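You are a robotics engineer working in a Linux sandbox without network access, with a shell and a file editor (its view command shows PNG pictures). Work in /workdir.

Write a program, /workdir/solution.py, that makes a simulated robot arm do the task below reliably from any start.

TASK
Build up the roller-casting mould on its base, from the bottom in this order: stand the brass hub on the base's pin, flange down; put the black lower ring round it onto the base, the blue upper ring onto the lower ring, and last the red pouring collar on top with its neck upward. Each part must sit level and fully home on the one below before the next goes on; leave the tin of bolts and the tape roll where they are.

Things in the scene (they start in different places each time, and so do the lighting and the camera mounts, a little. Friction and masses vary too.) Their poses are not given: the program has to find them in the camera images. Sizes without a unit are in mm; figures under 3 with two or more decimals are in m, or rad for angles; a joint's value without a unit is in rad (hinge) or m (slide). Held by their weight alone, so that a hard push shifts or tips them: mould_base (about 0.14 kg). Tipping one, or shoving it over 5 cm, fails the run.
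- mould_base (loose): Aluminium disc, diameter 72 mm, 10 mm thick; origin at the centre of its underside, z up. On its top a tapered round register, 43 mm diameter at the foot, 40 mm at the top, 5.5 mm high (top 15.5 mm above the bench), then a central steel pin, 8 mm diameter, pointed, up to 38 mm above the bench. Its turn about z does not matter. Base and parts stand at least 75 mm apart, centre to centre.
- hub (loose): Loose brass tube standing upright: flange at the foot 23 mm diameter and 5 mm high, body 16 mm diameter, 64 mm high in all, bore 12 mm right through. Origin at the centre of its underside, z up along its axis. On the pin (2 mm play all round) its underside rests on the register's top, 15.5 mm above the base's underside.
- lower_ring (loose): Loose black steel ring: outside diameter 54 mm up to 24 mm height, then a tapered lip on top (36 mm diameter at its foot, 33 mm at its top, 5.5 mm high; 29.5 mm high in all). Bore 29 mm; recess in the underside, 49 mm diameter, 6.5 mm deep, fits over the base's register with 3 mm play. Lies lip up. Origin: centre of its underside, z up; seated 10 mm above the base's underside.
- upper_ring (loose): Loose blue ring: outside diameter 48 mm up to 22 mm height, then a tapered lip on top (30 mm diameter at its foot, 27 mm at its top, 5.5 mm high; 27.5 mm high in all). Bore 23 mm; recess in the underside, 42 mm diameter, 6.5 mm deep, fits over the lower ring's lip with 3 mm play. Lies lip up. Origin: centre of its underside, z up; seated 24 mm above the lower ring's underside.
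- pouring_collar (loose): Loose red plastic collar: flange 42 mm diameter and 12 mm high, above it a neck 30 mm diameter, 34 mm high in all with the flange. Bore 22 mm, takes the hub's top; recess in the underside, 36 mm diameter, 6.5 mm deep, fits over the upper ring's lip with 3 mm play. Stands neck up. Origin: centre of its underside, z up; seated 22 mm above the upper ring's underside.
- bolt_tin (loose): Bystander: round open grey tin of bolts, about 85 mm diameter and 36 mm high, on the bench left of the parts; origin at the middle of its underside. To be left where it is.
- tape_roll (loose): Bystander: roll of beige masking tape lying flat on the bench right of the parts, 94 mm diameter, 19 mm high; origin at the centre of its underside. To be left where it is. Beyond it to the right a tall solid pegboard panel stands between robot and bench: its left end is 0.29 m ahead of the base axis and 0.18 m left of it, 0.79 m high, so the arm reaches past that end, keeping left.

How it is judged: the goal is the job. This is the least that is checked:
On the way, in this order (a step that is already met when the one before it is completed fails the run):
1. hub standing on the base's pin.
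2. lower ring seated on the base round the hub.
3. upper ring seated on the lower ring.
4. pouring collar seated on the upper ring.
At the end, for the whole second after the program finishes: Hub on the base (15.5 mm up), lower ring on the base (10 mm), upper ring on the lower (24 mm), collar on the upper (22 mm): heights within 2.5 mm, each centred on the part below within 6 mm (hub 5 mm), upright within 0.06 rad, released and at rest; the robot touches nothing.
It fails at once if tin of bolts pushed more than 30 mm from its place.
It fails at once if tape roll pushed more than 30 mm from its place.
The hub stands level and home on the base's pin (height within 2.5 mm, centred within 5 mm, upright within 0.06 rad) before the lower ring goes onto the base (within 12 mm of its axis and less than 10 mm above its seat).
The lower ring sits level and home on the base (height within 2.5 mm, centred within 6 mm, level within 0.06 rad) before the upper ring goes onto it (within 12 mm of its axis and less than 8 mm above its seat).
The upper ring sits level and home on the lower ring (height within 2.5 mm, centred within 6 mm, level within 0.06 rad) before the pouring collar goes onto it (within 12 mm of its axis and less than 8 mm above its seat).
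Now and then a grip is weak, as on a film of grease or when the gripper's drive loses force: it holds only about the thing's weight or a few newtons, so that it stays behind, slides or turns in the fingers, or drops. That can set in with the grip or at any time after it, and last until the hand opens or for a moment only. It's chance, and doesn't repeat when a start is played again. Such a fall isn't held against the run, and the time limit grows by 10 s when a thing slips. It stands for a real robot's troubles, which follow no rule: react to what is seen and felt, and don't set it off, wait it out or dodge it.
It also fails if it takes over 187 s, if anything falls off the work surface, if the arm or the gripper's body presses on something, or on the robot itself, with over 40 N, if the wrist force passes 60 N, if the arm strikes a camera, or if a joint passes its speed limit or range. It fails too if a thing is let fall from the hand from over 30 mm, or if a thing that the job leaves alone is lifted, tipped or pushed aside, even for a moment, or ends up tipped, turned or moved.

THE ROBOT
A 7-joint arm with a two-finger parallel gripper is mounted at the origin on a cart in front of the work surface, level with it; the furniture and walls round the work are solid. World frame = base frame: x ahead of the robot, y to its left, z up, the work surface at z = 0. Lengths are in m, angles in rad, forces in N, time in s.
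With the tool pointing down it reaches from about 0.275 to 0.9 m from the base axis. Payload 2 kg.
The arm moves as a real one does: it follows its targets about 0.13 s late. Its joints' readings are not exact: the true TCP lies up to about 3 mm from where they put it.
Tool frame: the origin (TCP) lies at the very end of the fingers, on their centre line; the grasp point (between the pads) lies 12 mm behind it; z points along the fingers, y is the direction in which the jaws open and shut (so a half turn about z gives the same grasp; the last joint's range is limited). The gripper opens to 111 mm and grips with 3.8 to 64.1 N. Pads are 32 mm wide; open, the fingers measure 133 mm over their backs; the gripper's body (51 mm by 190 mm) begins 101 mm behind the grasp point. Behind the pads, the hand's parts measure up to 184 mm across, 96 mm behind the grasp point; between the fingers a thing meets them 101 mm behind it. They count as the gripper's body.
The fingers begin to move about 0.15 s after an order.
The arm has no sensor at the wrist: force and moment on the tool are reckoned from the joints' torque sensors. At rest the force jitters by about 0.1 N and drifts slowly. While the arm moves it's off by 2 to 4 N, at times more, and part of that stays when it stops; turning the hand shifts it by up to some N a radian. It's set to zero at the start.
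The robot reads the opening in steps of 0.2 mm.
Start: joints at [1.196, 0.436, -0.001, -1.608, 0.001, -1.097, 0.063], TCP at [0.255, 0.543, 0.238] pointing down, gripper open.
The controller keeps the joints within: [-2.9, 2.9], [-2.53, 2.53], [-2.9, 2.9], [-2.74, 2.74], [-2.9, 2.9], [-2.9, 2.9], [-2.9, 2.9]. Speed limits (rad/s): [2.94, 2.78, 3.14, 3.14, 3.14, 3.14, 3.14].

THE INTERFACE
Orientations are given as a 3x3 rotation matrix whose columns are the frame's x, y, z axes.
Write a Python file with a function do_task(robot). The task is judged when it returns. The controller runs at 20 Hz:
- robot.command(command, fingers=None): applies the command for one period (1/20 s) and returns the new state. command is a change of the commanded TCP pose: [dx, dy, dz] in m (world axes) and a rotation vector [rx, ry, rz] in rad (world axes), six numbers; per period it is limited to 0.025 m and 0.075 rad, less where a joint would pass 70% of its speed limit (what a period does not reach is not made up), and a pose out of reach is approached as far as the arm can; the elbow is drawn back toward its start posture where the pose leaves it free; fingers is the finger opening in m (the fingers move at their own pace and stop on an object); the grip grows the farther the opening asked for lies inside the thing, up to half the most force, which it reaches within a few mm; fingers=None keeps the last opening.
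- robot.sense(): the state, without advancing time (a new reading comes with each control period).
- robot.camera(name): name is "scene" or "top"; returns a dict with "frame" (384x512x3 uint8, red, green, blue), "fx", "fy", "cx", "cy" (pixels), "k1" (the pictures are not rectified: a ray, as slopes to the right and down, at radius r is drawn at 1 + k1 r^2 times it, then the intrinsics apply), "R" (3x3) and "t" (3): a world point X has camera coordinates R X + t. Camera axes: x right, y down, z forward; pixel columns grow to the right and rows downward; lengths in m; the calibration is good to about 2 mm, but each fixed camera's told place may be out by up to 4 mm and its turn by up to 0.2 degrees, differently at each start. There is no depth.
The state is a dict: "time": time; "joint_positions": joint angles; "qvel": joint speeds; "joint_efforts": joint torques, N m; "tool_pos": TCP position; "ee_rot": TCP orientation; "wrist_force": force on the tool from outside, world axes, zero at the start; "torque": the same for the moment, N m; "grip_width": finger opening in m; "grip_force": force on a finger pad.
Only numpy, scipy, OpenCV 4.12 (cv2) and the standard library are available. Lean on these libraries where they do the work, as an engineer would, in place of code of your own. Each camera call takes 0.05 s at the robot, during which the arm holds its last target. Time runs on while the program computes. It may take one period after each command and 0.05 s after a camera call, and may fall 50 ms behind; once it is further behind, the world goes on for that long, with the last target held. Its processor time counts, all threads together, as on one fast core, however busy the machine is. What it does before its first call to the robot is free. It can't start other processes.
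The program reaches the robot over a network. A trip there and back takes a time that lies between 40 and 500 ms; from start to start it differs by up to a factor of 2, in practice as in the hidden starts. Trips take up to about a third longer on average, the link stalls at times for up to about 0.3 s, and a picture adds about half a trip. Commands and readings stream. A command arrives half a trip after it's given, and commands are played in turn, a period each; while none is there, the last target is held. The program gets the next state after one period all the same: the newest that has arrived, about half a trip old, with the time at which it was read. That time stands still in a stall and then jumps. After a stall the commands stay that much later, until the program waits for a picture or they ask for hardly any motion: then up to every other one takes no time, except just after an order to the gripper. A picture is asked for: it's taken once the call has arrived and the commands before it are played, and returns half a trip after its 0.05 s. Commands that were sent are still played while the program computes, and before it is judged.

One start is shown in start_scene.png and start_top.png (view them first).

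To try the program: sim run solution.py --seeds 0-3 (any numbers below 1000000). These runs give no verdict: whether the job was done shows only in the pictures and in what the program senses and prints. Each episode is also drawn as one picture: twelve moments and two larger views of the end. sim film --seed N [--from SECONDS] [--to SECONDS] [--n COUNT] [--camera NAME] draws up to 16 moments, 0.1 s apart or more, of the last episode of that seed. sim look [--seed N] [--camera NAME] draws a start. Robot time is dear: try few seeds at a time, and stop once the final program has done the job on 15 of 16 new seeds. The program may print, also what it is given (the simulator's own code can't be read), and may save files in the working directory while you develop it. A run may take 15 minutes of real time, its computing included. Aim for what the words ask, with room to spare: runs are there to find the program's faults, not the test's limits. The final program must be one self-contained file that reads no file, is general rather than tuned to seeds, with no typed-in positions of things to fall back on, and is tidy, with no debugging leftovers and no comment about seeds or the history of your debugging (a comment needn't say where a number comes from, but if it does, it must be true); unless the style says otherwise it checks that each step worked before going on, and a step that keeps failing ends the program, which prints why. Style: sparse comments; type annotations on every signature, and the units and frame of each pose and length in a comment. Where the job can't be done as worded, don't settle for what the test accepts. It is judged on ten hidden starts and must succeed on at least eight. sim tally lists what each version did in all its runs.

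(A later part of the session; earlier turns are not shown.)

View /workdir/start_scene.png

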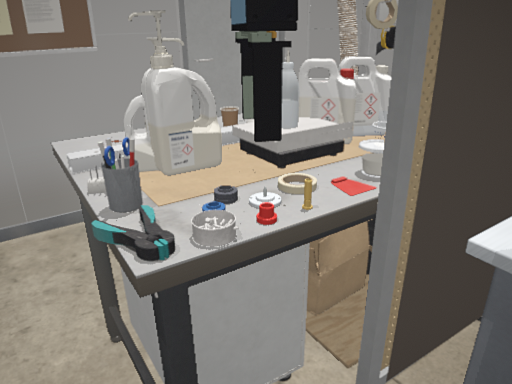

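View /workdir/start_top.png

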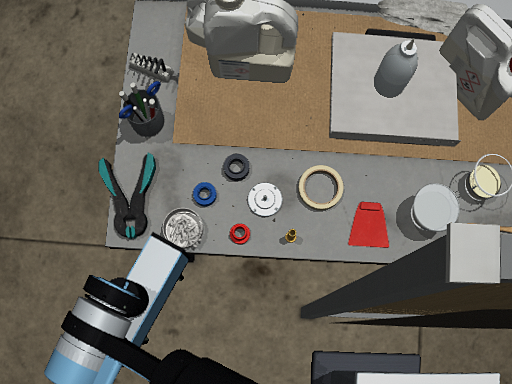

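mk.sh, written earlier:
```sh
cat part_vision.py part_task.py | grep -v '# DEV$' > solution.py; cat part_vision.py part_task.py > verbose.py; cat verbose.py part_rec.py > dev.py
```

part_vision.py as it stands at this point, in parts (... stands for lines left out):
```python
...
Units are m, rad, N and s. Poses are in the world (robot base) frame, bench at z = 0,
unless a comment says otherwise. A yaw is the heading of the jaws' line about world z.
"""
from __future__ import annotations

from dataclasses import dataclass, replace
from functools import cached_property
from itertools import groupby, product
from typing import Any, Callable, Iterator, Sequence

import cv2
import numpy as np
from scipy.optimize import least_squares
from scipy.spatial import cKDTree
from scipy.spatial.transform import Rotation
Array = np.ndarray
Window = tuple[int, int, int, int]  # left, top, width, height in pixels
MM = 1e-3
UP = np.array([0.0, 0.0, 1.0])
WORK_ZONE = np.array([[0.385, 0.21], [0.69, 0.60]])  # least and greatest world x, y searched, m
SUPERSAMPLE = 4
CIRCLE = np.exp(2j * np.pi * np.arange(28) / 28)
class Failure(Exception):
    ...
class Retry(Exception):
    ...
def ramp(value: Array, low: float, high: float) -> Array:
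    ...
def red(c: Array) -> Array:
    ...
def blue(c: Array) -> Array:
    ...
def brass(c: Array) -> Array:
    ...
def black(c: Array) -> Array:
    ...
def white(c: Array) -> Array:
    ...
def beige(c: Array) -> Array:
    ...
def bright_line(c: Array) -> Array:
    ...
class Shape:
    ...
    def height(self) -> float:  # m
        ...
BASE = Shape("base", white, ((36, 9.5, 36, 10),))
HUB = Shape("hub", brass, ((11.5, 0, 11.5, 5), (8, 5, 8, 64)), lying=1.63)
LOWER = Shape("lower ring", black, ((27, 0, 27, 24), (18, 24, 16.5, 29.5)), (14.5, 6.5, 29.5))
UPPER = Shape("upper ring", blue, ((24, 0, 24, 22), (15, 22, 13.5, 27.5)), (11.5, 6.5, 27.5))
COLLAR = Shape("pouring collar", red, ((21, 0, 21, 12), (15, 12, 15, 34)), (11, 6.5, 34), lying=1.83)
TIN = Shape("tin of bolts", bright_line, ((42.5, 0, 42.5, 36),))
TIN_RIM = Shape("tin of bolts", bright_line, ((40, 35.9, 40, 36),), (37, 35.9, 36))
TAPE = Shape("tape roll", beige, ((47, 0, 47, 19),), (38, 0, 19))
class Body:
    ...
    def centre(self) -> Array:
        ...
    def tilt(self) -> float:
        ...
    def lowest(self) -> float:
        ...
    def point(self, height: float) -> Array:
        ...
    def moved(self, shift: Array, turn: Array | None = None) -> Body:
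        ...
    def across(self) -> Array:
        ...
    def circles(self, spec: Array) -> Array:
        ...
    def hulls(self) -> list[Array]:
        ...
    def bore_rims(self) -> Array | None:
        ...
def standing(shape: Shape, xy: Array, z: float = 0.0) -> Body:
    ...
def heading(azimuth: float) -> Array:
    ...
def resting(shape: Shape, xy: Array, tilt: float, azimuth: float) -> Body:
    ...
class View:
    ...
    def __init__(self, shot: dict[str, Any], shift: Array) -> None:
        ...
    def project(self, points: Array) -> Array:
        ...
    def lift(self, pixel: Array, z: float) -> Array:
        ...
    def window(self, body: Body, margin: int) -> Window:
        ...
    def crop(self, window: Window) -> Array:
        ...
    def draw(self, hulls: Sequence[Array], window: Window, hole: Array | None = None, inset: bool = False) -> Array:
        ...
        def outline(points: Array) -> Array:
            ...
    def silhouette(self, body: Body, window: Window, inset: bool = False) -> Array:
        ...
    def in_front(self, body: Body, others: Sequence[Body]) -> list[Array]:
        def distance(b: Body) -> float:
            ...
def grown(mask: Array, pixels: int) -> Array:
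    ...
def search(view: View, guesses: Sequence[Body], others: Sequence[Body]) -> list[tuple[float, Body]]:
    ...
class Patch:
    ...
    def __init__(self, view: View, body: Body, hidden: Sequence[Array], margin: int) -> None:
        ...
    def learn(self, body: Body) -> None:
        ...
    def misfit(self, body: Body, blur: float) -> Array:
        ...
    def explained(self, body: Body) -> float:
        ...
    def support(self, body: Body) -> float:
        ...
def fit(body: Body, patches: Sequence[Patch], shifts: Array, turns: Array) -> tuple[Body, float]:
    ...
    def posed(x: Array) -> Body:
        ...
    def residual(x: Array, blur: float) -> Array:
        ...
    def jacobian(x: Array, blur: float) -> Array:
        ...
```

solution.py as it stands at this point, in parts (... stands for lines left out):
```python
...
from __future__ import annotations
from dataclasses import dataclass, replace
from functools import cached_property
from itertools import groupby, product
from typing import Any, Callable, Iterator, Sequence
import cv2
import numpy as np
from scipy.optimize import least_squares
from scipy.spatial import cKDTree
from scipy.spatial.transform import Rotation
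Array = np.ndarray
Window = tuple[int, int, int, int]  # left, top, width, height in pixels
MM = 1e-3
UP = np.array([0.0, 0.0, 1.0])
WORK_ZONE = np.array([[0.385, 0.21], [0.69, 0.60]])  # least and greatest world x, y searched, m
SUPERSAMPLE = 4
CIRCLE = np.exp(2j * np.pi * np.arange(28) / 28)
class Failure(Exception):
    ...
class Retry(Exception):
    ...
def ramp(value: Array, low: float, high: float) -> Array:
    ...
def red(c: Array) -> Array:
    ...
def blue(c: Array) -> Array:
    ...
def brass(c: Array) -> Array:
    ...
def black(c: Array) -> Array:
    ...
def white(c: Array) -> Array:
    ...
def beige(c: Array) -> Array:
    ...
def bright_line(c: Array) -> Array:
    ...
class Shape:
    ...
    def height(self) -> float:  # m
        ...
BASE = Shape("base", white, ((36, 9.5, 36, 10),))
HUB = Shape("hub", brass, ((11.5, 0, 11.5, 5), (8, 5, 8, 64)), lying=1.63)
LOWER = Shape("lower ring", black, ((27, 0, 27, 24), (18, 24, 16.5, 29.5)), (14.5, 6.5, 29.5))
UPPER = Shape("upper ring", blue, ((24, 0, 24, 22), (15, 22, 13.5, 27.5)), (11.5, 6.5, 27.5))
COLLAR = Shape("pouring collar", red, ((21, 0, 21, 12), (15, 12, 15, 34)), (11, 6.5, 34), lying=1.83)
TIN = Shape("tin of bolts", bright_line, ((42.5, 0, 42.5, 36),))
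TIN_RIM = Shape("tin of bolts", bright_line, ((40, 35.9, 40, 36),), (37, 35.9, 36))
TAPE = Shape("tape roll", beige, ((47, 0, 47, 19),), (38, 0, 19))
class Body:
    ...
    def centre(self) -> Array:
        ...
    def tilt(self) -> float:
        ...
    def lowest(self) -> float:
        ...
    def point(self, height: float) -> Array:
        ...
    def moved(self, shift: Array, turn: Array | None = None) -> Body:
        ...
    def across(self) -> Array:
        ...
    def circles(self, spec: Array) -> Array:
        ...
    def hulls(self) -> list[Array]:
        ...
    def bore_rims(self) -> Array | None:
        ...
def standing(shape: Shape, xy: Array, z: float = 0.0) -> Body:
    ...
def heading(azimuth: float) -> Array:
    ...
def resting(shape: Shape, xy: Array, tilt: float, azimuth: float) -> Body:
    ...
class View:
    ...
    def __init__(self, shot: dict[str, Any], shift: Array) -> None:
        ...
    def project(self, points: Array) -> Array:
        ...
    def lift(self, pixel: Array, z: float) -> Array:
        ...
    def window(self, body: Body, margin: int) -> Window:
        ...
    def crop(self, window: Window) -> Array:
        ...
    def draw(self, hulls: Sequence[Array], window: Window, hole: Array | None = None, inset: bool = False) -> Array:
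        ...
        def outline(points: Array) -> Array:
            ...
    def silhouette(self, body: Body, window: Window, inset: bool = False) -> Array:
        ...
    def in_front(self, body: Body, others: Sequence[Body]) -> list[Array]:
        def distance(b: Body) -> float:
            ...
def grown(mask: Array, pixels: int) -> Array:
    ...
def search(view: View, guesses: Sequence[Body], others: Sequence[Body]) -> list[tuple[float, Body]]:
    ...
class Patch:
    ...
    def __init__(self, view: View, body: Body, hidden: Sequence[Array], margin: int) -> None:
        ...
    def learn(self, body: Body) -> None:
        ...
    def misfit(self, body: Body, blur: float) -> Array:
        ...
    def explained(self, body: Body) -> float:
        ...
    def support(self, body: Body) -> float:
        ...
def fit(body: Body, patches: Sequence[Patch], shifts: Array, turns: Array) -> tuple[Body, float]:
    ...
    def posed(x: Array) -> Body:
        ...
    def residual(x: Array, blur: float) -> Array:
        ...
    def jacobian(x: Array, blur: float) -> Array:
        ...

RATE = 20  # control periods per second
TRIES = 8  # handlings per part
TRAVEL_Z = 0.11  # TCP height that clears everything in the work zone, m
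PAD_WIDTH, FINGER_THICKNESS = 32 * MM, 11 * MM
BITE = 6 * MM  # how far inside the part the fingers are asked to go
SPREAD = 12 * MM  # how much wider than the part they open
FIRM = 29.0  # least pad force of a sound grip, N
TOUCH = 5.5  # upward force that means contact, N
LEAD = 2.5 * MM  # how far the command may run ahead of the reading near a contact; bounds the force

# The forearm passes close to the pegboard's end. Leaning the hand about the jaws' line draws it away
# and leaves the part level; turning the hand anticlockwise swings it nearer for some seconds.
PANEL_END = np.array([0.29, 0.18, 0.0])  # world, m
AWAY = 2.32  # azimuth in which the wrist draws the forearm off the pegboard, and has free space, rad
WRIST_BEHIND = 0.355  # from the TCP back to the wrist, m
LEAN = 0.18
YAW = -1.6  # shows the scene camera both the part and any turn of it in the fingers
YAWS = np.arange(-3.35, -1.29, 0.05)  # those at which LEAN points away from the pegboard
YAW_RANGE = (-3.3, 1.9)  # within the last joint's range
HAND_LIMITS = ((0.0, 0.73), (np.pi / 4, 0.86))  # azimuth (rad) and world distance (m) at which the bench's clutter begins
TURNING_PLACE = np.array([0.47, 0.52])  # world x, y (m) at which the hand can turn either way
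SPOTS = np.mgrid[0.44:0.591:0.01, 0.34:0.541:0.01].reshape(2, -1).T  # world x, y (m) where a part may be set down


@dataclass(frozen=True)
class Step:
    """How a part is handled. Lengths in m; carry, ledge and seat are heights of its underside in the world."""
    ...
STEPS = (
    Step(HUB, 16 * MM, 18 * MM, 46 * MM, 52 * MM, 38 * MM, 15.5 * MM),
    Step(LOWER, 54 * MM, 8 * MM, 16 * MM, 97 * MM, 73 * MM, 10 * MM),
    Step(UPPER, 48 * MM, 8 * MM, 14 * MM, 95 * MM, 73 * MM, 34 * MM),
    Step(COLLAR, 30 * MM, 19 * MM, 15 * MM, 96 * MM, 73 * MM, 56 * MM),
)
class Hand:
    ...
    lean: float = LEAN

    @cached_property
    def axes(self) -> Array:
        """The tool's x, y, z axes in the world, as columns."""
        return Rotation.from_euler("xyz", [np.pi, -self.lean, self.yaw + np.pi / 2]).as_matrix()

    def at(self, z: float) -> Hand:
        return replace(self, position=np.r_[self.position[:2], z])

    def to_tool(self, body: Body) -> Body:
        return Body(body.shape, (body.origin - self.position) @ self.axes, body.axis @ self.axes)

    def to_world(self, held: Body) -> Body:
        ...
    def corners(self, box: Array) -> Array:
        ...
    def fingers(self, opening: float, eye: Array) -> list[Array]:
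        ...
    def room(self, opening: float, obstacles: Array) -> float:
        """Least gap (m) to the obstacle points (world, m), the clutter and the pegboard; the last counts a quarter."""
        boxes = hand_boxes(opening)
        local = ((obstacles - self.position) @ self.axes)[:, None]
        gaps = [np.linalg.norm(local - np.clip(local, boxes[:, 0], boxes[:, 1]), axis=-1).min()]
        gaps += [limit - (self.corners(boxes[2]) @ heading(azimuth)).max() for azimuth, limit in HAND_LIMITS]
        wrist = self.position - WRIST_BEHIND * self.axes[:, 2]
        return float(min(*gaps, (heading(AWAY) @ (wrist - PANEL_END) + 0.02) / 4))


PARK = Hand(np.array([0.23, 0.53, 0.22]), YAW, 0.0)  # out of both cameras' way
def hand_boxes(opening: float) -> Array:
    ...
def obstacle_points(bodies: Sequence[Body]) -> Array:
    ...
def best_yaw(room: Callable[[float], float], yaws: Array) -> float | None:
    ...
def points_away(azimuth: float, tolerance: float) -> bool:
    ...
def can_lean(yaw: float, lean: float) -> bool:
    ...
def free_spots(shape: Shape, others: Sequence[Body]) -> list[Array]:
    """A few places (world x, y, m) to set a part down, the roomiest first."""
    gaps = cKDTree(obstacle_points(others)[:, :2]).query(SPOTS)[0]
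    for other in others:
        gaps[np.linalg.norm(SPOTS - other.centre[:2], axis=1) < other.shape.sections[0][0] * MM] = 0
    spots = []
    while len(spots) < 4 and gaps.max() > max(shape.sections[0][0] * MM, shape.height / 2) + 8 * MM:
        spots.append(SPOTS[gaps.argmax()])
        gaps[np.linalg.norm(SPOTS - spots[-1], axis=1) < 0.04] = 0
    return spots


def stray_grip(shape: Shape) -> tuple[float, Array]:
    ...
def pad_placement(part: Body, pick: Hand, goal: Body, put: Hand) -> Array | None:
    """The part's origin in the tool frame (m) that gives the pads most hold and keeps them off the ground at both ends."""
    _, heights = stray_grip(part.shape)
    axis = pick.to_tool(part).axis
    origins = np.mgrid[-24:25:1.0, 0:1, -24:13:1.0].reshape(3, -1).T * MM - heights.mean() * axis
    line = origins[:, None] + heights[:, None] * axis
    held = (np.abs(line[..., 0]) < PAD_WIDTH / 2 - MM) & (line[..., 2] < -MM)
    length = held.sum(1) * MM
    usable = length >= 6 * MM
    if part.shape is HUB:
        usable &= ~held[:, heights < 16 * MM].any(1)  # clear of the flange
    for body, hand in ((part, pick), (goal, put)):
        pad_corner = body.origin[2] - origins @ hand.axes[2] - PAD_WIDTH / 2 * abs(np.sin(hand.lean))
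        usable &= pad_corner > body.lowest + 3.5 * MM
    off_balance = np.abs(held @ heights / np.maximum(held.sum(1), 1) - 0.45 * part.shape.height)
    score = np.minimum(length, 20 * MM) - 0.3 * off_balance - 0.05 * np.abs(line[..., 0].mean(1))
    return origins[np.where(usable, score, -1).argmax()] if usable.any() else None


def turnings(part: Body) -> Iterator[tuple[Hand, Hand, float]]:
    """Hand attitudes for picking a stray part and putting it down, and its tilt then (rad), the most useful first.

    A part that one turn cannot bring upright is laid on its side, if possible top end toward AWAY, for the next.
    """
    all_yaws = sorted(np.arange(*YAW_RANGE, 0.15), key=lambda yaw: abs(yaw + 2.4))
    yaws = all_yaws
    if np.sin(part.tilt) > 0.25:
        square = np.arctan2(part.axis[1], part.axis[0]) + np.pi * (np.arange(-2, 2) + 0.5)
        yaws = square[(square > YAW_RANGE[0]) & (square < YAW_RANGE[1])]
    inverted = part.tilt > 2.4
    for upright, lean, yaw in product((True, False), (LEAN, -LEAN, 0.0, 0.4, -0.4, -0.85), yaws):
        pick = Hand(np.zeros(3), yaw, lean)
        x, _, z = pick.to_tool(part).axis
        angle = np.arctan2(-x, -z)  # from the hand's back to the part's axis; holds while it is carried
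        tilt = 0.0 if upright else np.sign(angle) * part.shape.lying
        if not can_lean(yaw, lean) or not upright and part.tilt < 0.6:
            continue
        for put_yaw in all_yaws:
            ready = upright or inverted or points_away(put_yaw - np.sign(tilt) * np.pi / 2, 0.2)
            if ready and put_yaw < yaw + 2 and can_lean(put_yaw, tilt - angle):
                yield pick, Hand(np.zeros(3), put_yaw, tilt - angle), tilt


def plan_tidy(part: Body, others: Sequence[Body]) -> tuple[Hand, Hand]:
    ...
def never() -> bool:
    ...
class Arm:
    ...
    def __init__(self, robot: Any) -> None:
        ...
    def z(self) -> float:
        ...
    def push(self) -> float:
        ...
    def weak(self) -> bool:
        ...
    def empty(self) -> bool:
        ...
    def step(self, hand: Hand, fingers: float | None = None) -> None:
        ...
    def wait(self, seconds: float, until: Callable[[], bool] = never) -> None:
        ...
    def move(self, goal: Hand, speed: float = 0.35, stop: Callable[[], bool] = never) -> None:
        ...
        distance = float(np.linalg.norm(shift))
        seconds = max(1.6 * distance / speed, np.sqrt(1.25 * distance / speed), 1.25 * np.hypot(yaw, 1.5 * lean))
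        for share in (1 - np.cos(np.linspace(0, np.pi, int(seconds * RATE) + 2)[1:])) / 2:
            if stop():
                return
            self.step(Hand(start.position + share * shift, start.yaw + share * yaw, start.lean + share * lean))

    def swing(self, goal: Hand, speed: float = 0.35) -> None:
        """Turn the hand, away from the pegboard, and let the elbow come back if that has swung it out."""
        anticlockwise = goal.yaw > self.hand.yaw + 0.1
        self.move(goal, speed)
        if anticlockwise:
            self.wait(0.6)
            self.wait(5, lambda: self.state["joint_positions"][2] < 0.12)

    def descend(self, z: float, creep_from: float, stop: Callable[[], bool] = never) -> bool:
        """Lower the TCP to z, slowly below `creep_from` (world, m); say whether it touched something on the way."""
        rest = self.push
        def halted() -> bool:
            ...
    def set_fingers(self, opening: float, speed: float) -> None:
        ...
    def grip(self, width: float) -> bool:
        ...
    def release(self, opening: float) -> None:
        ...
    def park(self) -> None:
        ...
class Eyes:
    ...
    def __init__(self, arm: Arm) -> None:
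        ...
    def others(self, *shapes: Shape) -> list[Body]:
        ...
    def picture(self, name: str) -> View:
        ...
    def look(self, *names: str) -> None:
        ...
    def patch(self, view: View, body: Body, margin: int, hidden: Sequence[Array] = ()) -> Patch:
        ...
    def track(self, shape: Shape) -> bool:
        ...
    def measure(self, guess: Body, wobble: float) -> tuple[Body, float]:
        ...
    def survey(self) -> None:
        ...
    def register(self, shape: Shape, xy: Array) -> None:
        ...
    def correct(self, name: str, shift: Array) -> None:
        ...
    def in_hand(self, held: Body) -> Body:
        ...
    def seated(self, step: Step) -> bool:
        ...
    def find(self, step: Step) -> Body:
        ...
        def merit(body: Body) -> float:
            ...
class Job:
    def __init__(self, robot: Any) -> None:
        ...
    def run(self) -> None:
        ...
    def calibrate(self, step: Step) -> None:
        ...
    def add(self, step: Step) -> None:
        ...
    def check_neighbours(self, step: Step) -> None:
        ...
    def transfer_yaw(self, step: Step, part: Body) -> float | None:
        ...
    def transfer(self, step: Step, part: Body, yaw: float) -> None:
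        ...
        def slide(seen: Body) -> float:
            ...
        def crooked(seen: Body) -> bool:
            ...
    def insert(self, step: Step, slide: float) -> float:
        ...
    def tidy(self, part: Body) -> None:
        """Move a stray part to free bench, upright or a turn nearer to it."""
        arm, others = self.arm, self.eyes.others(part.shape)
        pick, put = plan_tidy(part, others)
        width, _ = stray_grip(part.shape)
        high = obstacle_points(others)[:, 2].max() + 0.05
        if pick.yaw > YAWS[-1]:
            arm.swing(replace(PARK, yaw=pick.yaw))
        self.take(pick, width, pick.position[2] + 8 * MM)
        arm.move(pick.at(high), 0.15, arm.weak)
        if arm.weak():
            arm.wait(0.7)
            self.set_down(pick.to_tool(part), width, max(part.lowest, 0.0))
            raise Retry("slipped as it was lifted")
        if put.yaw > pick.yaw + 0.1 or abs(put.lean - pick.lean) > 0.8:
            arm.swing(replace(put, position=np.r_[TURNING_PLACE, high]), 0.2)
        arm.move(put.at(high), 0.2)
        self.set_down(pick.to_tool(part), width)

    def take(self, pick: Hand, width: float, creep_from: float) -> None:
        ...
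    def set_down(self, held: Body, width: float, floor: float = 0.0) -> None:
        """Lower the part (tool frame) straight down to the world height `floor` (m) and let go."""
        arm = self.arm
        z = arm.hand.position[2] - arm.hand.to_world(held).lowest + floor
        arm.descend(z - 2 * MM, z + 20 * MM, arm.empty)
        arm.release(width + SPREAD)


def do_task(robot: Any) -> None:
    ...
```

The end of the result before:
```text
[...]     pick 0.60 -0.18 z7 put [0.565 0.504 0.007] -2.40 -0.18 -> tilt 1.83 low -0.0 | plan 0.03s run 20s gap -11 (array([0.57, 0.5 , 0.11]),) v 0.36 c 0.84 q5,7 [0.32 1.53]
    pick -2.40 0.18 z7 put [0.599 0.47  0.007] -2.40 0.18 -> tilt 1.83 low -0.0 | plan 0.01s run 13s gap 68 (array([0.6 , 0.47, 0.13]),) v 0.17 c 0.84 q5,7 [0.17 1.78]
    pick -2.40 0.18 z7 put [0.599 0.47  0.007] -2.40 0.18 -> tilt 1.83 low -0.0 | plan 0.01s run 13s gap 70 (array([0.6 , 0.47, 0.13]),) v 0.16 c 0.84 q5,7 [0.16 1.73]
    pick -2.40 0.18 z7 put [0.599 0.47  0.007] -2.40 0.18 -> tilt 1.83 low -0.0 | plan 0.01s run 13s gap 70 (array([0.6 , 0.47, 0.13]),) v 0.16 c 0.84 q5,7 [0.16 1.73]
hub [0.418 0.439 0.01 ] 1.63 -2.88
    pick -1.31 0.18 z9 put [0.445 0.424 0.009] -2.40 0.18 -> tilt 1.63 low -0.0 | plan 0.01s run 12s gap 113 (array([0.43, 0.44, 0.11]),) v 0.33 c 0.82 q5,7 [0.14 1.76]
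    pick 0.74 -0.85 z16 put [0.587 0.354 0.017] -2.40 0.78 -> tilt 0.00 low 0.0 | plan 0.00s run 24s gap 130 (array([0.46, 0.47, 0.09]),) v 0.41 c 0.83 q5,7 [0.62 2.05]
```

```bash
cd /workdir; python3 - <<'E'
s=open('part_task.py').read()
s=s.replace('''        wrist = self.position - WRIST_BEHIND * self.axes[:, 2]
        return float(min(*gaps, (heading(AWAY) @ (wrist - PANEL_END) + 0.02) / 4))
''','''        return float(min(*gaps, self.panel_gap / 4))
''')
s=s.replace('''    def at(self, z''','''    @property
    def panel_gap(self) -> float:
        """Roughly how far (m) the forearm is from the pegboard once the elbow has settled."""
        return float(0.013 + heading(AWAY) @ (0.5 * (self.position - PANEL_END) - WRIST_BEHIND * self.axes[:, 2]))

    @property
    def dip(self) -> float:
        """How far (m) the pads' lower corner is below the TCP."""
        return PAD_WIDTH / 2 * abs(float(np.sin(self.lean)))

    def at(self, z''')
s=s.replace("while len(spots) < 4","while len(spots) < 7").replace("axis=1) < 0.04] = 0","axis=1) < 0.035] = 0")
s=s.replace('''    for body, hand in ((part, pick), (goal, put)):
        pad_corner = body.origin[2] - origins @ hand.axes[2] - PAD_WIDTH / 2 * abs(np.sin(hand.lean))
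        usable &= pad_corner > body.lowest + 3.5 * MM
''','''    at_pick, at_put = (body.origin[2] - body.lowest - origins @ hand.axes[2] - hand.dip - TIP_GAP
                       for body, hand in ((part, pick), (goal, put)))
    fall = np.maximum(-at_put, 0)  # when the finger tips reach the bench before the part does
    usable &= (at_pick > 0) & (fall < 10 * MM)
''')
s=s.replace("- 0.05 * np.abs(line[..., 0].mean(1))","- 0.05 * np.abs(line[..., 0].mean(1)) - 1.5 * fall")
s=s.replace("that gives the pads most hold and keeps them off the ground at both ends.","that gives the pads most hold and keeps them off the ground.")
s=s.replace("FIRM = 29.0","TIP_GAP = 3.5 * MM  # least height of the finger tips over the ground\nFIRM = 29.0")
a=s.index("def turnings");b=s.index("def never")
s=s[:a]+'''def turnings(part: Body, upright: bool) -> Iterator[tuple[Hand, list[Hand], float]]:
    """Hand attitudes for picking a stray part, those for putting it down, and its tilt then (rad).

    If not `upright` it is laid on its side: with its top end toward AWAY, unless it is upside down now.
    """
    all_yaws = sorted(np.arange(*YAW_RANGE, 0.15), key=lambda yaw: abs(yaw + 2.4))
    yaws = all_yaws
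    if np.sin(part.tilt) > 0.25:
        square = np.arctan2(part.axis[1], part.axis[0]) + np.pi * (np.arange(-2, 2) + 0.5)
        yaws = square[(square > YAW_RANGE[0]) & (square < YAW_RANGE[1])]
    for lean, yaw in product((LEAN, -LEAN, 0.0, 0.4, -0.4, -0.85), yaws):
        pick = Hand(np.zeros(3), yaw, lean)
        x, _, z = pick.to_tool(part).axis
        angle = np.arctan2(-x, -z)  # from the hand's back to the part's axis; holds while it is carried
        tilt = 0.0 if upright else np.sign(angle) * part.shape.lying
        puts = [Hand(np.zeros(3), put_yaw, tilt - angle) for put_yaw in all_yaws
                if put_yaw < yaw + 1.7 and can_lean(put_yaw, tilt - angle)
                and (upright or part.tilt > UPSIDE_DOWN or points_away(put_yaw - np.sign(tilt) * np.pi / 2, 0.1))]
        if can_lean(yaw, lean) and puts:
            yield pick, puts, tilt


def plan_turn(part: Body, upright: bool, spots: Sequence[Array], obstacles: Array) -> tuple[Hand, Hand] | None:
    """Where the hand picks the part and where it puts it down on one of the spots, if it can."""
    opening = stray_grip(part.shape)[0] + SPREAD
    for least in (5 * MM, 1.5 * MM):
        for pick, puts, tilt in turnings(part, upright):
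            origin = pad_placement(part, pick, resting(part.shape, np.zeros(2), tilt, puts[0].yaw - np.pi / 2), puts[0])
            if origin is None:
                continue
            pick = replace(pick, position=part.origin - pick.axes @ origin)
            if pick.room(opening, obstacles) < least:
                continue
            for put, spot in product(puts, spots):
                goal = resting(part.shape, spot, tilt, put.yaw - np.pi / 2)
                put = replace(put, position=goal.origin - put.axes @ origin)
                if put.room(opening, obstacles) > least:
                    return pick, put
    return None


def plan_tidy(part: Body, others: Sequence[Body]) -> tuple[Hand, Hand]:
    """Pick and put poses that stand a stray part on free bench, or else lay it ready for that."""
    shape = part.shape
    obstacles, spots = obstacle_points(others), free_spots(shape, others)
    plan = plan_turn(part, True, spots, obstacles)
    if plan is None and part.tilt > 0.6:
        if part.tilt < UPSIDE_DOWN:
            spots = [spot for spot in spots if plan_turn(resting(shape, spot, shape.lying, AWAY), True, spots, obstacles)]
        plan = plan_turn(part, False, spots, obstacles)
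    if plan is None:
        raise Failure(f"the {shape.name} lies where the hand cannot pick it up and stand it")
    return plan


'''+s[b:]
s=s.replace("import groupby","import")
s=s.replace("TURNING_PLACE = np","UPSIDE_DOWN = 2.4  # tilt beyond which a part counts as such, rad\nTURNING_PLACE = np")
s=s.replace('''    def swing(self, goal: Hand, speed: float = 0.35) -> None:
        """Turn the hand, away from the pegboard, and let the elbow come back if that has swung it out."""
        anticlockwise = goal.yaw > self.hand.yaw + 0.1
        self.move(goal, speed)
        if anticlockwise:
''','''    def swing(self, goal: Hand, bound_for: Hand, speed: float = 0.35) -> None:
        """Turn the hand at a safe place, and let the elbow come back if it must pass close to the pegboard next."""
        anticlockwise = goal.yaw > self.hand.yaw + 0.1
        self.move(goal, speed)
        if anticlockwise and bound_for.panel_gap < 0.12:
''')
s=s.replace("arm.swing(replace(PARK, yaw=pick.yaw))","arm.swing(replace(PARK, yaw=pick.yaw), pick)").replace("np.r_[TURNING_PLACE, high]), 0.2)","np.r_[TURNING_PLACE, high]), put, 0.2)")
s=s.replace('''        z = arm.hand.position[2] - arm.hand.to_world(held).lowest + floor
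        arm.descend(z - 2 * MM, z + 20 * MM, arm.empty)''','''        z = floor + max(arm.hand.position[2] - arm.hand.to_world(held).lowest, arm.hand.dip + TIP_GAP)
        arm.descend(z - 2 * MM, z + 20 * MM, arm.empty)''')
open('part_task.py','w').write(s)
s=open('part_vision.py').read().replace("import groupby, product","import product");open('part_vision.py','w').write(s)
E
sh mk.sh; export OMP_NUM_THREADS=1; for i in 1 2 3 4; do python3 fake.py $i 10 > f$i.txt 2>&1 & done; wait; cat f?.txt | cut -c1-175
```

```text
pouring collar [0.55  0.427 0.017] 3.14 2.06
    pick -1.20 0.40 z20 put [0.568 0.413 0.016] 0.45 -0.91 -> tilt 1.83 low -0.0 | plan 0.03s run 19s gap 20 (array([0.52, 0.46, 0.13]),) v 0.35 c 0.82 q5,7 [0.67 1.15]
    pick 0.45 0.00 z4 put [0.597 0.472 0.004] -2.40 -0.00 -> tilt 1.83 low 0.0 | plan 0.05s run 20s gap 5 (array([0.57, 0.42, 0.11]),) v 0.37 c 0.83 q5,7 [0.24 1.58]
    pick -2.40 0.18 z7 put [0.599 0.47  0.007] -2.40 0.18 -> tilt 1.83 low 0.0 | plan 0.03s run 13s gap 69 (array([0.6 , 0.47, 0.13]),) v 0.16 c 0.83 q5,7 [0.16 1.73]
    pick -2.40 0.18 z7 put [0.599 0.47  0.007] -2.40 0.18 -> tilt 1.83 low 0.0 | plan 0.03s run 13s gap 70 (array([0.6 , 0.47, 0.13]),) v 0.16 c 0.83 q5,7 [0.16 1.73]
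    pick -2.40 0.18 z7 put [0.599 0.47  0.007] -2.40 0.18 -> tilt 1.83 low -0.0 | plan 0.04s run 13s gap 70 (array([0.6 , 0.47, 0.13]),) v 0.16 c 0.83 q5,7 [0.16 1.73]
hub [0.52  0.373 0.01 ] 1.63 -1.07
    FAIL 0.05
hub [0.476 0.489 0.01 ] 1.63 -1.86
    FAIL 0.08
lower ring [0.43  0.402 0.027] 1.57 -2.13
    pick -0.56 0.18 z24 put [0.592 0.358 0.024] -2.40 0.18 -> tilt 1.57 low -0.0 | plan 0.03s run 16s gap 41 (array([0.43, 0.4 , 0.13]),) v 0.36 c 0.84 q5,7 [0.17 1.56]
    pick 0.74 -0.85 z16 put [0.598 0.352 0.014] -2.40 0.72 -> tilt 0.00 low 0.0 | plan 0.01s run 23s gap 92 (array([0.53, 0.43, 0.13]),) v 0.42 c 0.84 q5,7 [0.78 2.01]
lower ring [0.437 0.442 0.027] 1.57 0.71
    FAIL 0.05
upper ring [0.512 0.478 0.024] 1.57 2.14
    pick 0.56 -0.85 z16 put [0.535 0.504 0.014] -2.40 0.72 -> tilt 0.00 low -0.0 | plan 0.01s run 20s gap 112 (array([0.49, 0.5 , 0.13]),) v 0.40 c 0.82 q5,7 [0.62 2.12]
pouring collar [0.423 0.297 0.017] 3.14 -3.1
    pick -1.35 0.40 z20 put [0.439 0.413 0.016] 0.30 -0.91 -> tilt 1.83 low -0.0 | plan 0.02s run 18s gap 32 (array([0.44, 0.35, 0.13]),) v 0.31 c 0.81 q5,7 [0.63 1.16]
    pick 0.30 0.00 z4 put [0.447 0.362 0.004] -2.40 0.00 -> tilt 1.83 low 0.0 | plan 0.03s run 19s gap 42 (array([0.45, 0.36, 0.11]),) v 0.36 c 0.83 q5,7 [0.34 1.51]
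    pick 0.74 -0.85 z16 put [0.443 0.367 0.011] -2.40 0.98 -> tilt 0.00 low 0.0 | plan 0.00s run 22s gap 112 (array([0.46, 0.44, 0.13]),) v 0.42 c 0.83 q5,7 [0.76 2.31]
upper ring [0.451 0.457 0.014] 3.14 -2.2
    pick 0.45 -0.85 z16 put [0.449 0.411 0.014] -2.40 0.72 -> tilt 1.57 low -0.0 | plan 0.04s run 20s gap 117 (array([0.46, 0.48, 0.13]),) v 0.40 c 0.83 q5,7 [0.56 2.18]
    pick 0.74 0.00 z4 put [0.452 0.408 0.004] -2.40 0.00 -> tilt 1.57 low -0.0 | plan 0.02s run 22s gap 45 (array([0.45, 0.41, 0.11]),) v 0.37 c 0.83 q5,7 [0.36 1.58]
    pick 0.74 -0.85 z16 put [0.455 0.404 0.014] -2.40 0.72 -> tilt 0.00 low 0.0 | plan 0.00s run 21s gap 124 (array([0.46, 0.46, 0.13]),) v 0.40 c 0.83 q5,7 [0.73 2.17]
pouring collar [0.507 0.332 0.019] 1.83 1.09
    FAIL 0.03
lower ring [0.578 0.413 0.015] 3.14 1.69
    pick 0.45 -0.85 z16 put [0.589 0.441 0.016] -2.40 0.72 -> tilt 1.57 low -0.0 | plan 0.03s run 21s gap 84 (array([0.53, 0.45, 0.13]),) v 0.42 c 0.83 q5,7 [0.61 2.06]
    FAIL 0.05
lower ring [0.51  0.469 0.027] 1.57 -0.42
    pick 1.15 0.00 z4 put [0.558 0.492 0.004] -2.40 0.00 -> tilt 1.57 low 0.0 | plan 0.04s run 23s gap 36 (array([0.51, 0.47, 0.11]),) v 0.37 c 0.83 q5,7 [0.29 1.89]
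    pick 0.74 -0.85 z16 put [0.598 0.462 0.014] -2.40 0.72 -> tilt 0.00 low 0.0 | plan 0.01s run 22s gap 108 (array([0.52, 0.5 , 0.13]),) v 0.40 c 0.83 q5,7 [0.75 2.06]
hub [0.602 0.448 0.01 ] 1.63 -0.68
    FAIL 0.07
upper ring [0.456 0.337 0.024] 1.57 -1.14
    pick 0.43 0.00 z4 put [0.482 0.348 0.004] -2.40 0.00 -> tilt 1.57 low -0.0 | plan 0.05s run 20s gap 14 (array([0.46, 0.34, 0.11]),) v 0.37 c 0.83 q5,7 [0.35 1.46]
    pick 0.74 -0.85 z16 put [0.595 0.394 0.014] -2.40 0.72 -> tilt 0.00 low 0.0 | plan 0.00s run 22s gap 111 (array([0.47, 0.43, 0.13]),) v 0.41 c 0.83 q5,7 [0.78 2.03]
upper ring [0.468 0.346 0.014] 3.14 2.42
    FAIL 0.07
pouring collar [0.418 0.316 0.019] 1.83 0.59
    FAIL 0.03
lower ring [0.509 0.396 0.027] 1.57 -0.01
    pick 1.56 0.00 z4 put [0.458 0.342 0.004] -2.40 0.00 -> tilt 1.57 low -0.0 | plan 0.05s run 24s gap 15 (array([0.51, 0.4 , 0.11]),) v 0.37 c 0.84 q5,7 [0.42 2.4 ]
    pick 0.74 -0.85 z16 put [0.468 0.332 0.014] -2.40 0.72 -> tilt 0.00 low 0.0 | plan 0.01s run 22s gap 113 (array([0.47, 0.43, 0.13]),) v 0.41 c 0.84 q5,7 [0.78 2.11]
lower ring [0.581 0.43  0.027] 1.57 2.5
    pick -2.21 0.18 z24 put [0.592 0.378 0.024] -2.40 0.18 -> tilt 1.57 low -0.0 | plan 0.04s run 13s gap 49 (array([0.59, 0.38, 0.11]),) v 0.13 c 0.81 q5,7 [0.12 1.62]
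    pick 0.74 -0.85 z16 put [0.598 0.412 0.014] -2.40 0.72 -> tilt 0.00 low 0.0 | plan 0.00s run 22s gap 94 (array([0.53, 0.44, 0.13]),) v 0.42 c 0.83 q5,7 [0.77 2.04]
pouring collar [0.586 0.426 0.017] 3.14 -1.91
    pick -1.20 0.40 z20 put [0.568 0.413 0.016] 0.45 -0.91 -> tilt 1.83 low -0.0 | plan 0.04s run 19s gap 9 (array([0.55, 0.46, 0.13]),) v 0.35 c 0.82 q5,7 [0.67 1.15]
    pick 0.45 0.00 z4 put [0.597 0.472 0.004] -2.40 0.00 -> tilt 1.83 low 0.0 | plan 0.06s run 20s gap 5 (array([0.57, 0.42, 0.11]),) v 0.37 c 0.83 q5,7 [0.24 1.58]
    pick -2.40 0.18 z7 put [0.599 0.47  0.007] -2.40 0.18 -> tilt 1.83 low 0.0 | plan 0.04s run 13s gap 69 (array([0.6 , 0.47, 0.13]),) v 0.16 c 0.83 q5,7 [0.16 1.73]
    pick -2.40 0.18 z7 put [0.599 0.47  0.007] -2.40 0.18 -> tilt 1.83 low -0.0 | plan 0.04s run 13s gap 70 (array([0.6 , 0.47, 0.13]),) v 0.16 c 0.83 q5,7 [0.16 1.73]
    pick -2.40 0.18 z7 put [0.599 0.47  0.007] -2.40 0.18 -> tilt 1.83 low -0.0 | plan 0.04s run 13s gap 70 (array([0.6 , 0.47, 0.13]),) v 0.16 c 0.83 q5,7 [0.16 1.73]
pouring collar [0.469 0.332 0.019] 1.83 2.09
    pick 0.52 -0.85 z16 put [0.443 0.367 0.011] -2.40 0.98 -> tilt 0.00 low 0.0 | plan 0.00s run 22s gap 95 (array([0.47, 0.41, 0.13]),) v 0.42 c 0.82 q5,7 [0.62 2.32]
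upper ring [0.515 0.497 0.024] 1.57 2.75
    pick 1.18 -0.85 z16 put [0.595 0.434 0.014] -2.40 0.72 -> tilt 0.00 low 0.0 | plan 0.00s run 23s gap 138 (array([0.49, 0.51, 0.13]),) v 0.40 c 0.83 q5,7 [0.85 2.05]
hub [0.496 0.498 0.01 ] 1.63 -0.44
    pick 1.13 0.00 z4 put [0.52  0.51  0.004] -2.40 0.00 -> tilt 1.63 low -0.0 | plan 0.06s run 22s gap 50 (array([0.5 , 0.5 , 0.11]),) v 0.37 c 0.83 q5,7 [0.33 1.83]
    pick 0.74 -0.85 z16 put [0.517 0.514 0.017] -2.40 0.78 -> tilt 0.00 low 0.0 | plan 0.00s run 20s gap 118 (array([0.5 , 0.51, 0.09]),) v 0.40 c 0.83 q5,7 [0.74 2.15]
pouring collar [0.577 0.449 0.017] 3.14 -1.3
    pick -1.05 0.40 z20 put [0.588 0.433 0.016] 0.60 -0.91 -> tilt 1.83 low -0.0 | plan 0.05s run 20s gap 12 (array([0.55, 0.47, 0.13]),) v 0.35 c 0.82 q5,7 [0.7  1.15]
    pick 0.60 0.00 z4 put [0.597 0.462 0.004] -2.40 0.00 -> tilt 1.83 low -0.0 | plan 0.06s run 20s gap 3 (array([0.58, 0.44, 0.1 ]),) v 0.37 c 0.84 q5,7 [0.25 1.56]
    pick 0.74 -0.85 z16 put [0.593 0.467 0.011] -2.40 0.98 -> tilt 0.00 low -0.0 | plan 0.01s run 22s gap 96 (array([0.54, 0.49, 0.13]),) v 0.42 c 0.84 q5,7 [0.76 2.18]
pouring collar [0.412 0.451 0.019] 1.83 0.54
    FAIL 0.04
lower ring [0.555 0.4   0.015] 3.14 1.01
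    pick 0.30 -0.85 z16 put [0.589 0.401 0.016] -2.40 0.72 -> tilt 1.57 low -0.0 | plan 0.03s run 21s gap 80 (array([0.52, 0.44, 0.13]),) v 0.42 c 0.83 q5,7 [0.56 2.04]
    FAIL 0.06
upper ring [0.549 0.452 0.024] 1.57 1.4
    pick -0.17 -0.18 z7 put [0.594 0.456 0.007] 0.75 -0.18 -> tilt 1.57 low 0.0 | plan 0.04s run 19s gap 42 (array([0.59, 0.46, 0.13]),) v 0.41 c 0.83 q5,7 [0.3  1.45]
    pick 0.75 -0.85 z16 put [0.595 0.454 0.014] -2.40 0.72 -> tilt 0.00 low -0.0 | plan 0.01s run 22s gap 102 (array([0.53, 0.49, 0.13]),) v 0.41 c 0.83 q5,7 [0.66 2.05]
pouring collar [0.442 0.446 0.019] 1.83 -0.45
    FAIL 0.04
lower ring [0.455 0.412 0.027] 1.57 -0.13
    pick 1.44 0.00 z4 put [0.438 0.392 0.004] -2.40 0.00 -> tilt 1.57 low 0.0 | plan 0.03s run 24s gap 41 (array([0.46, 0.41, 0.11]),) v 0.37 c 0.83 q5,7 [0.41 2.22]
    pick 0.74 -0.85 z16 put [0.598 0.352 0.014] -2.40 0.72 -> tilt 0.00 low 0.0 | plan 0.01s run 22s gap 123 (array([0.45, 0.45, 0.13]),) v 0.41 c 0.83 q5,7 [0.74 2.01]
lower ring [0.52  0.375 0.027] 1.57 2.65
    pick -2.07 0.18 z24 put [0.592 0.398 0.024] -2.40 0.18 -> tilt 1.57 low -0.0 | plan 0.03s run 13s gap 57 (array([0.59, 0.4 , 0.11]),) v 0.19 c 0.81 q5,7 [0.12 1.63]
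    pick 0.74 -0.85 z16 put [0.598 0.392 0.014] -2.40 0.72 -> tilt 0.00 low 0.0 | plan 0.01s run 22s gap 96 (array([0.53, 0.45, 0.13]),) v 0.42 c 0.83 q5,7 [0.76 2.03]
upper ring [0.537 0.38  0.024] 1.57 0.67
    FAIL 0.04
lower ring [0.442 0.292 0.027] 1.57 0.28
    FAIL 0.05
pouring collar [0.509 0.36  0.017] 3.14 1.9
    pick -1.20 0.40 z20 put [0.568 0.413 0.016] 0.45 -0.91 -> tilt 1.83 low -0.0 | plan 0.04s run 19s gap 19 (array([0.5 , 0.4 , 0.13]),) v 0.35 c 0.82 q5,7 [0.67 1.15]
    pick 0.45 0.00 z4 put [0.597 0.472 0.004] -2.40 -0.00 -> tilt 1.83 low 0.0 | plan 0.05s run 20s gap 5 (array([0.57, 0.42, 0.11]),) v 0.37 c 0.83 q5,7 [0.24 1.58]
    pick -2.40 0.18 z7 put [0.599 0.47  0.007] -2.40 0.18 -> tilt 1.83 low 0.0 | plan 0.04s run 13s gap 69 (array([0.6 , 0.47, 0.13]),) v 0.16 c 0.83 q5,7 [0.16 1.73]
    pick -2.40 0.18 z7 put [0.599 0.47  0.007] -2.40 0.18 -> tilt 1.83 low 0.0 | plan 0.04s run 13s gap 70 (array([0.6 , 0.47, 0.13]),) v 0.16 c 0.83 q5,7 [0.16 1.73]
    pick -2.40 0.18 z7 put [0.599 0.47  0.007] -2.40 0.18 -> tilt 1.83 low -0.0 | plan 0.04s run 13s gap 70 (array([0.6 , 0.47, 0.13]),) v 0.16 c 0.83 q5,7 [0.16 1.73]
hub [0.459 0.418 0.01 ] 1.63 -0.44
    pick 1.13 0.00 z4 put [0.44  0.43  0.004] -2.40 0.00 -> tilt 1.63 low -0.0 | plan 0.03s run 21s gap 43 (array([0.46, 0.42, 0.11]),) v 0.37 c 0.83 q5,7 [0.43 1.9 ]
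    pick 0.74 -0.85 z16 put [0.587 0.364 0.017] -2.40 0.78 -> tilt 0.00 low 0.0 | plan 0.01s run 21s gap 127 (array([0.46, 0.47, 0.09]),) v 0.41 c 0.83 q5,7 [0.73 2.05]
upper ring [0.539 0.471 0.014] 3.14 0.68
    pick 0.60 -0.85 z16 put [0.589 0.471 0.014] -2.40 0.72 -> tilt 1.57 low 0.0 | plan 0.04s run 21s gap 105 (array([0.51, 0.49, 0.13]),) v 0.41 c 0.84 q5,7 [0.64 2.07]
    pick 0.74 0.00 z4 put [0.592 0.468 0.004] -2.40 0.00 -> tilt 1.57 low -0.0 | plan 0.05s run 23s gap 8 (array([0.59, 0.47, 0.11]),) v 0.37 c 0.84 q5,7 [0.24 1.57]
    pick 0.74 -0.85 z16 put [0.595 0.464 0.014] -2.40 0.72 -> tilt 0.00 low 0.0 | plan 0.01s run 22s gap 100 (array([0.53, 0.49, 0.13]),) v 0.41 c 0.84 q5,7 [0.76 2.06]
hub [0.5   0.369 0.01 ] 1.63 0.0
    pick 1.57 0.00 z4 put [0.5   0.36  0.004] -2.40 0.00 -> tilt 1.63 low -0.0 | plan 0.06s run 23s gap 10 (array([0.5 , 0.37, 0.11]),) v 0.37 c 0.83 q5,7 [0.46 2.44]
    pick 0.74 -0.85 z16 put [0.497 0.364 0.017] -2.40 0.78 -> tilt 0.00 low 0.0 | plan 0.01s run 21s gap 106 (array([0.49, 0.43, 0.09]),) v 0.42 c 0.83 q5,7 [0.79 2.13]
hub [0.507 0.508 0.01 ] 1.63 2.76
    pick 1.19 -0.85 z16 put [0.517 0.514 0.017] -2.40 0.78 -> tilt 0.00 low -0.0 | plan 0.01s run 21s gap 139 (array([0.49, 0.51, 0.09]),) v 0.41 c 0.83 q5,7 [0.85 2.15]
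pouring collar [0.499 0.384 0.017] 3.14 -0.15
    pick -1.20 0.40 z20 put [0.568 0.413 0.016] 0.45 -0.91 -> tilt 1.83 low 0.0 | plan 0.03s run 19s gap 29 (array([0.49, 0.43, 0.13]),) v 0.35 c 0.82 q5,7 [0.67 1.15]
    pick 0.45 0.00 z4 put [0.597 0.472 0.004] -2.40 -0.00 -> tilt 1.83 low 0.0 | plan 0.05s run 20s gap 5 (array([0.57, 0.42, 0.11]),) v 0.37 c 0.83 q5,7 [0.24 1.58]
    pick -2.40 0.18 z7 put [0.599 0.47  0.007] -2.40 0.18 -> tilt 1.83 low 0.0 | plan 0.02s run 13s gap 69 (array([0.6 , 0.47, 0.13]),) v 0.16 c 0.83 q5,7 [0.16 1.73]
    pick -2.40 0.18 z7 put [0.599 0.47  0.007] -2.40 0.18 -> tilt 1.83 low -0.0 | plan 0.04s run 13s gap 70 (array([0.6 , 0.47, 0.13]),) v 0.16 c 0.83 q5,7 [0.16 1.73]
    pick -2.40 0.18 z7 put [0.599 0.47  0.007] -2.40 0.18 -> tilt 1.83 low -0.0 | plan 0.03s run 13s gap 70 (array([0.6 , 0.47, 0.13]),) v 0.16 c 0.83 q5,7 [0.16 1.73]
hub [0.418 0.439 0.01 ] 1.63 -2.88
    pick -1.31 0.18 z9 put [0.595 0.344 0.009] -2.40 0.18 -> tilt 1.63 low -0.0 | plan 0.03s run 13s gap 43 (array([0.59, 0.34, 0.11]),) v 0.22 c 0.81 q5,7 [0.11 1.54]
    pick 0.74 -0.85 z16 put [0.587 0.354 0.017] -2.40 0.78 -> tilt 0.00 low 0.0 | plan 0.01s run 21s gap 89 (array([0.54, 0.42, 0.09]),) v 0.43 c 0.83 q5,7 [0.78 2.05]
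hub [0.547 0.423 0.01 ] 1.63 -0.95
    pick 0.62 0.00 z4 put [0.59  0.46  0.004] -2.40 0.00 -> tilt 1.63 low -0.0 | plan 0.06s run 20s gap 11 (array([0.55, 0.42, 0.11]),) v 0.37 c 0.83 q5,7 [0.29 1.55]
    pick 0.74 -0.85 z16 put [0.587 0.424 0.017] -2.40 0.78 -> tilt 0.00 low 0.0 | plan 0.00s run 21s gap 99 (array([0.54, 0.48, 0.09]),) v 0.41 c 0.83 q5,7 [0.76 2.08]
lower ring [0.537 0.489 0.027] 1.57 -1.21
    pick 0.36 0.00 z4 put [0.488 0.472 0.004] -2.40 0.00 -> tilt 1.57 low -0.0 | plan 0.04s run 20s gap 31 (array([0.54, 0.49, 0.11]),) v 0.36 c 0.83 q5,7 [0.28 1.64]
    pick 0.74 -0.85 z16 put [0.508 0.352 0.014] -2.40 0.72 -> tilt 0.00 low 0.0 | plan 0.01s run 22s gap 123 (array([0.48, 0.49, 0.13]),) v 0.40 c 0.83 q5,7 [0.73 2.09]
hub [0.595 0.466 0.01 ] 1.63 -1.67
    pick -0.10 0.00 z4 put [0.59  0.47  0.004] -2.40 0.00 -> tilt 1.63 low 0.0 | plan 0.06s run 17s gap 8 (array([0.6 , 0.47, 0.11]),) v 0.36 c 0.83 q5,7 [0.22 1.57]
    pick 0.74 -0.85 z16 put [0.587 0.434 0.017] -2.40 0.78 -> tilt 0.00 low 0.0 | plan 0.00s run 21s gap 100 (array([0.54, 0.49, 0.09]),) v 0.41 c 0.83 q5,7 [0.76 2.08]
```

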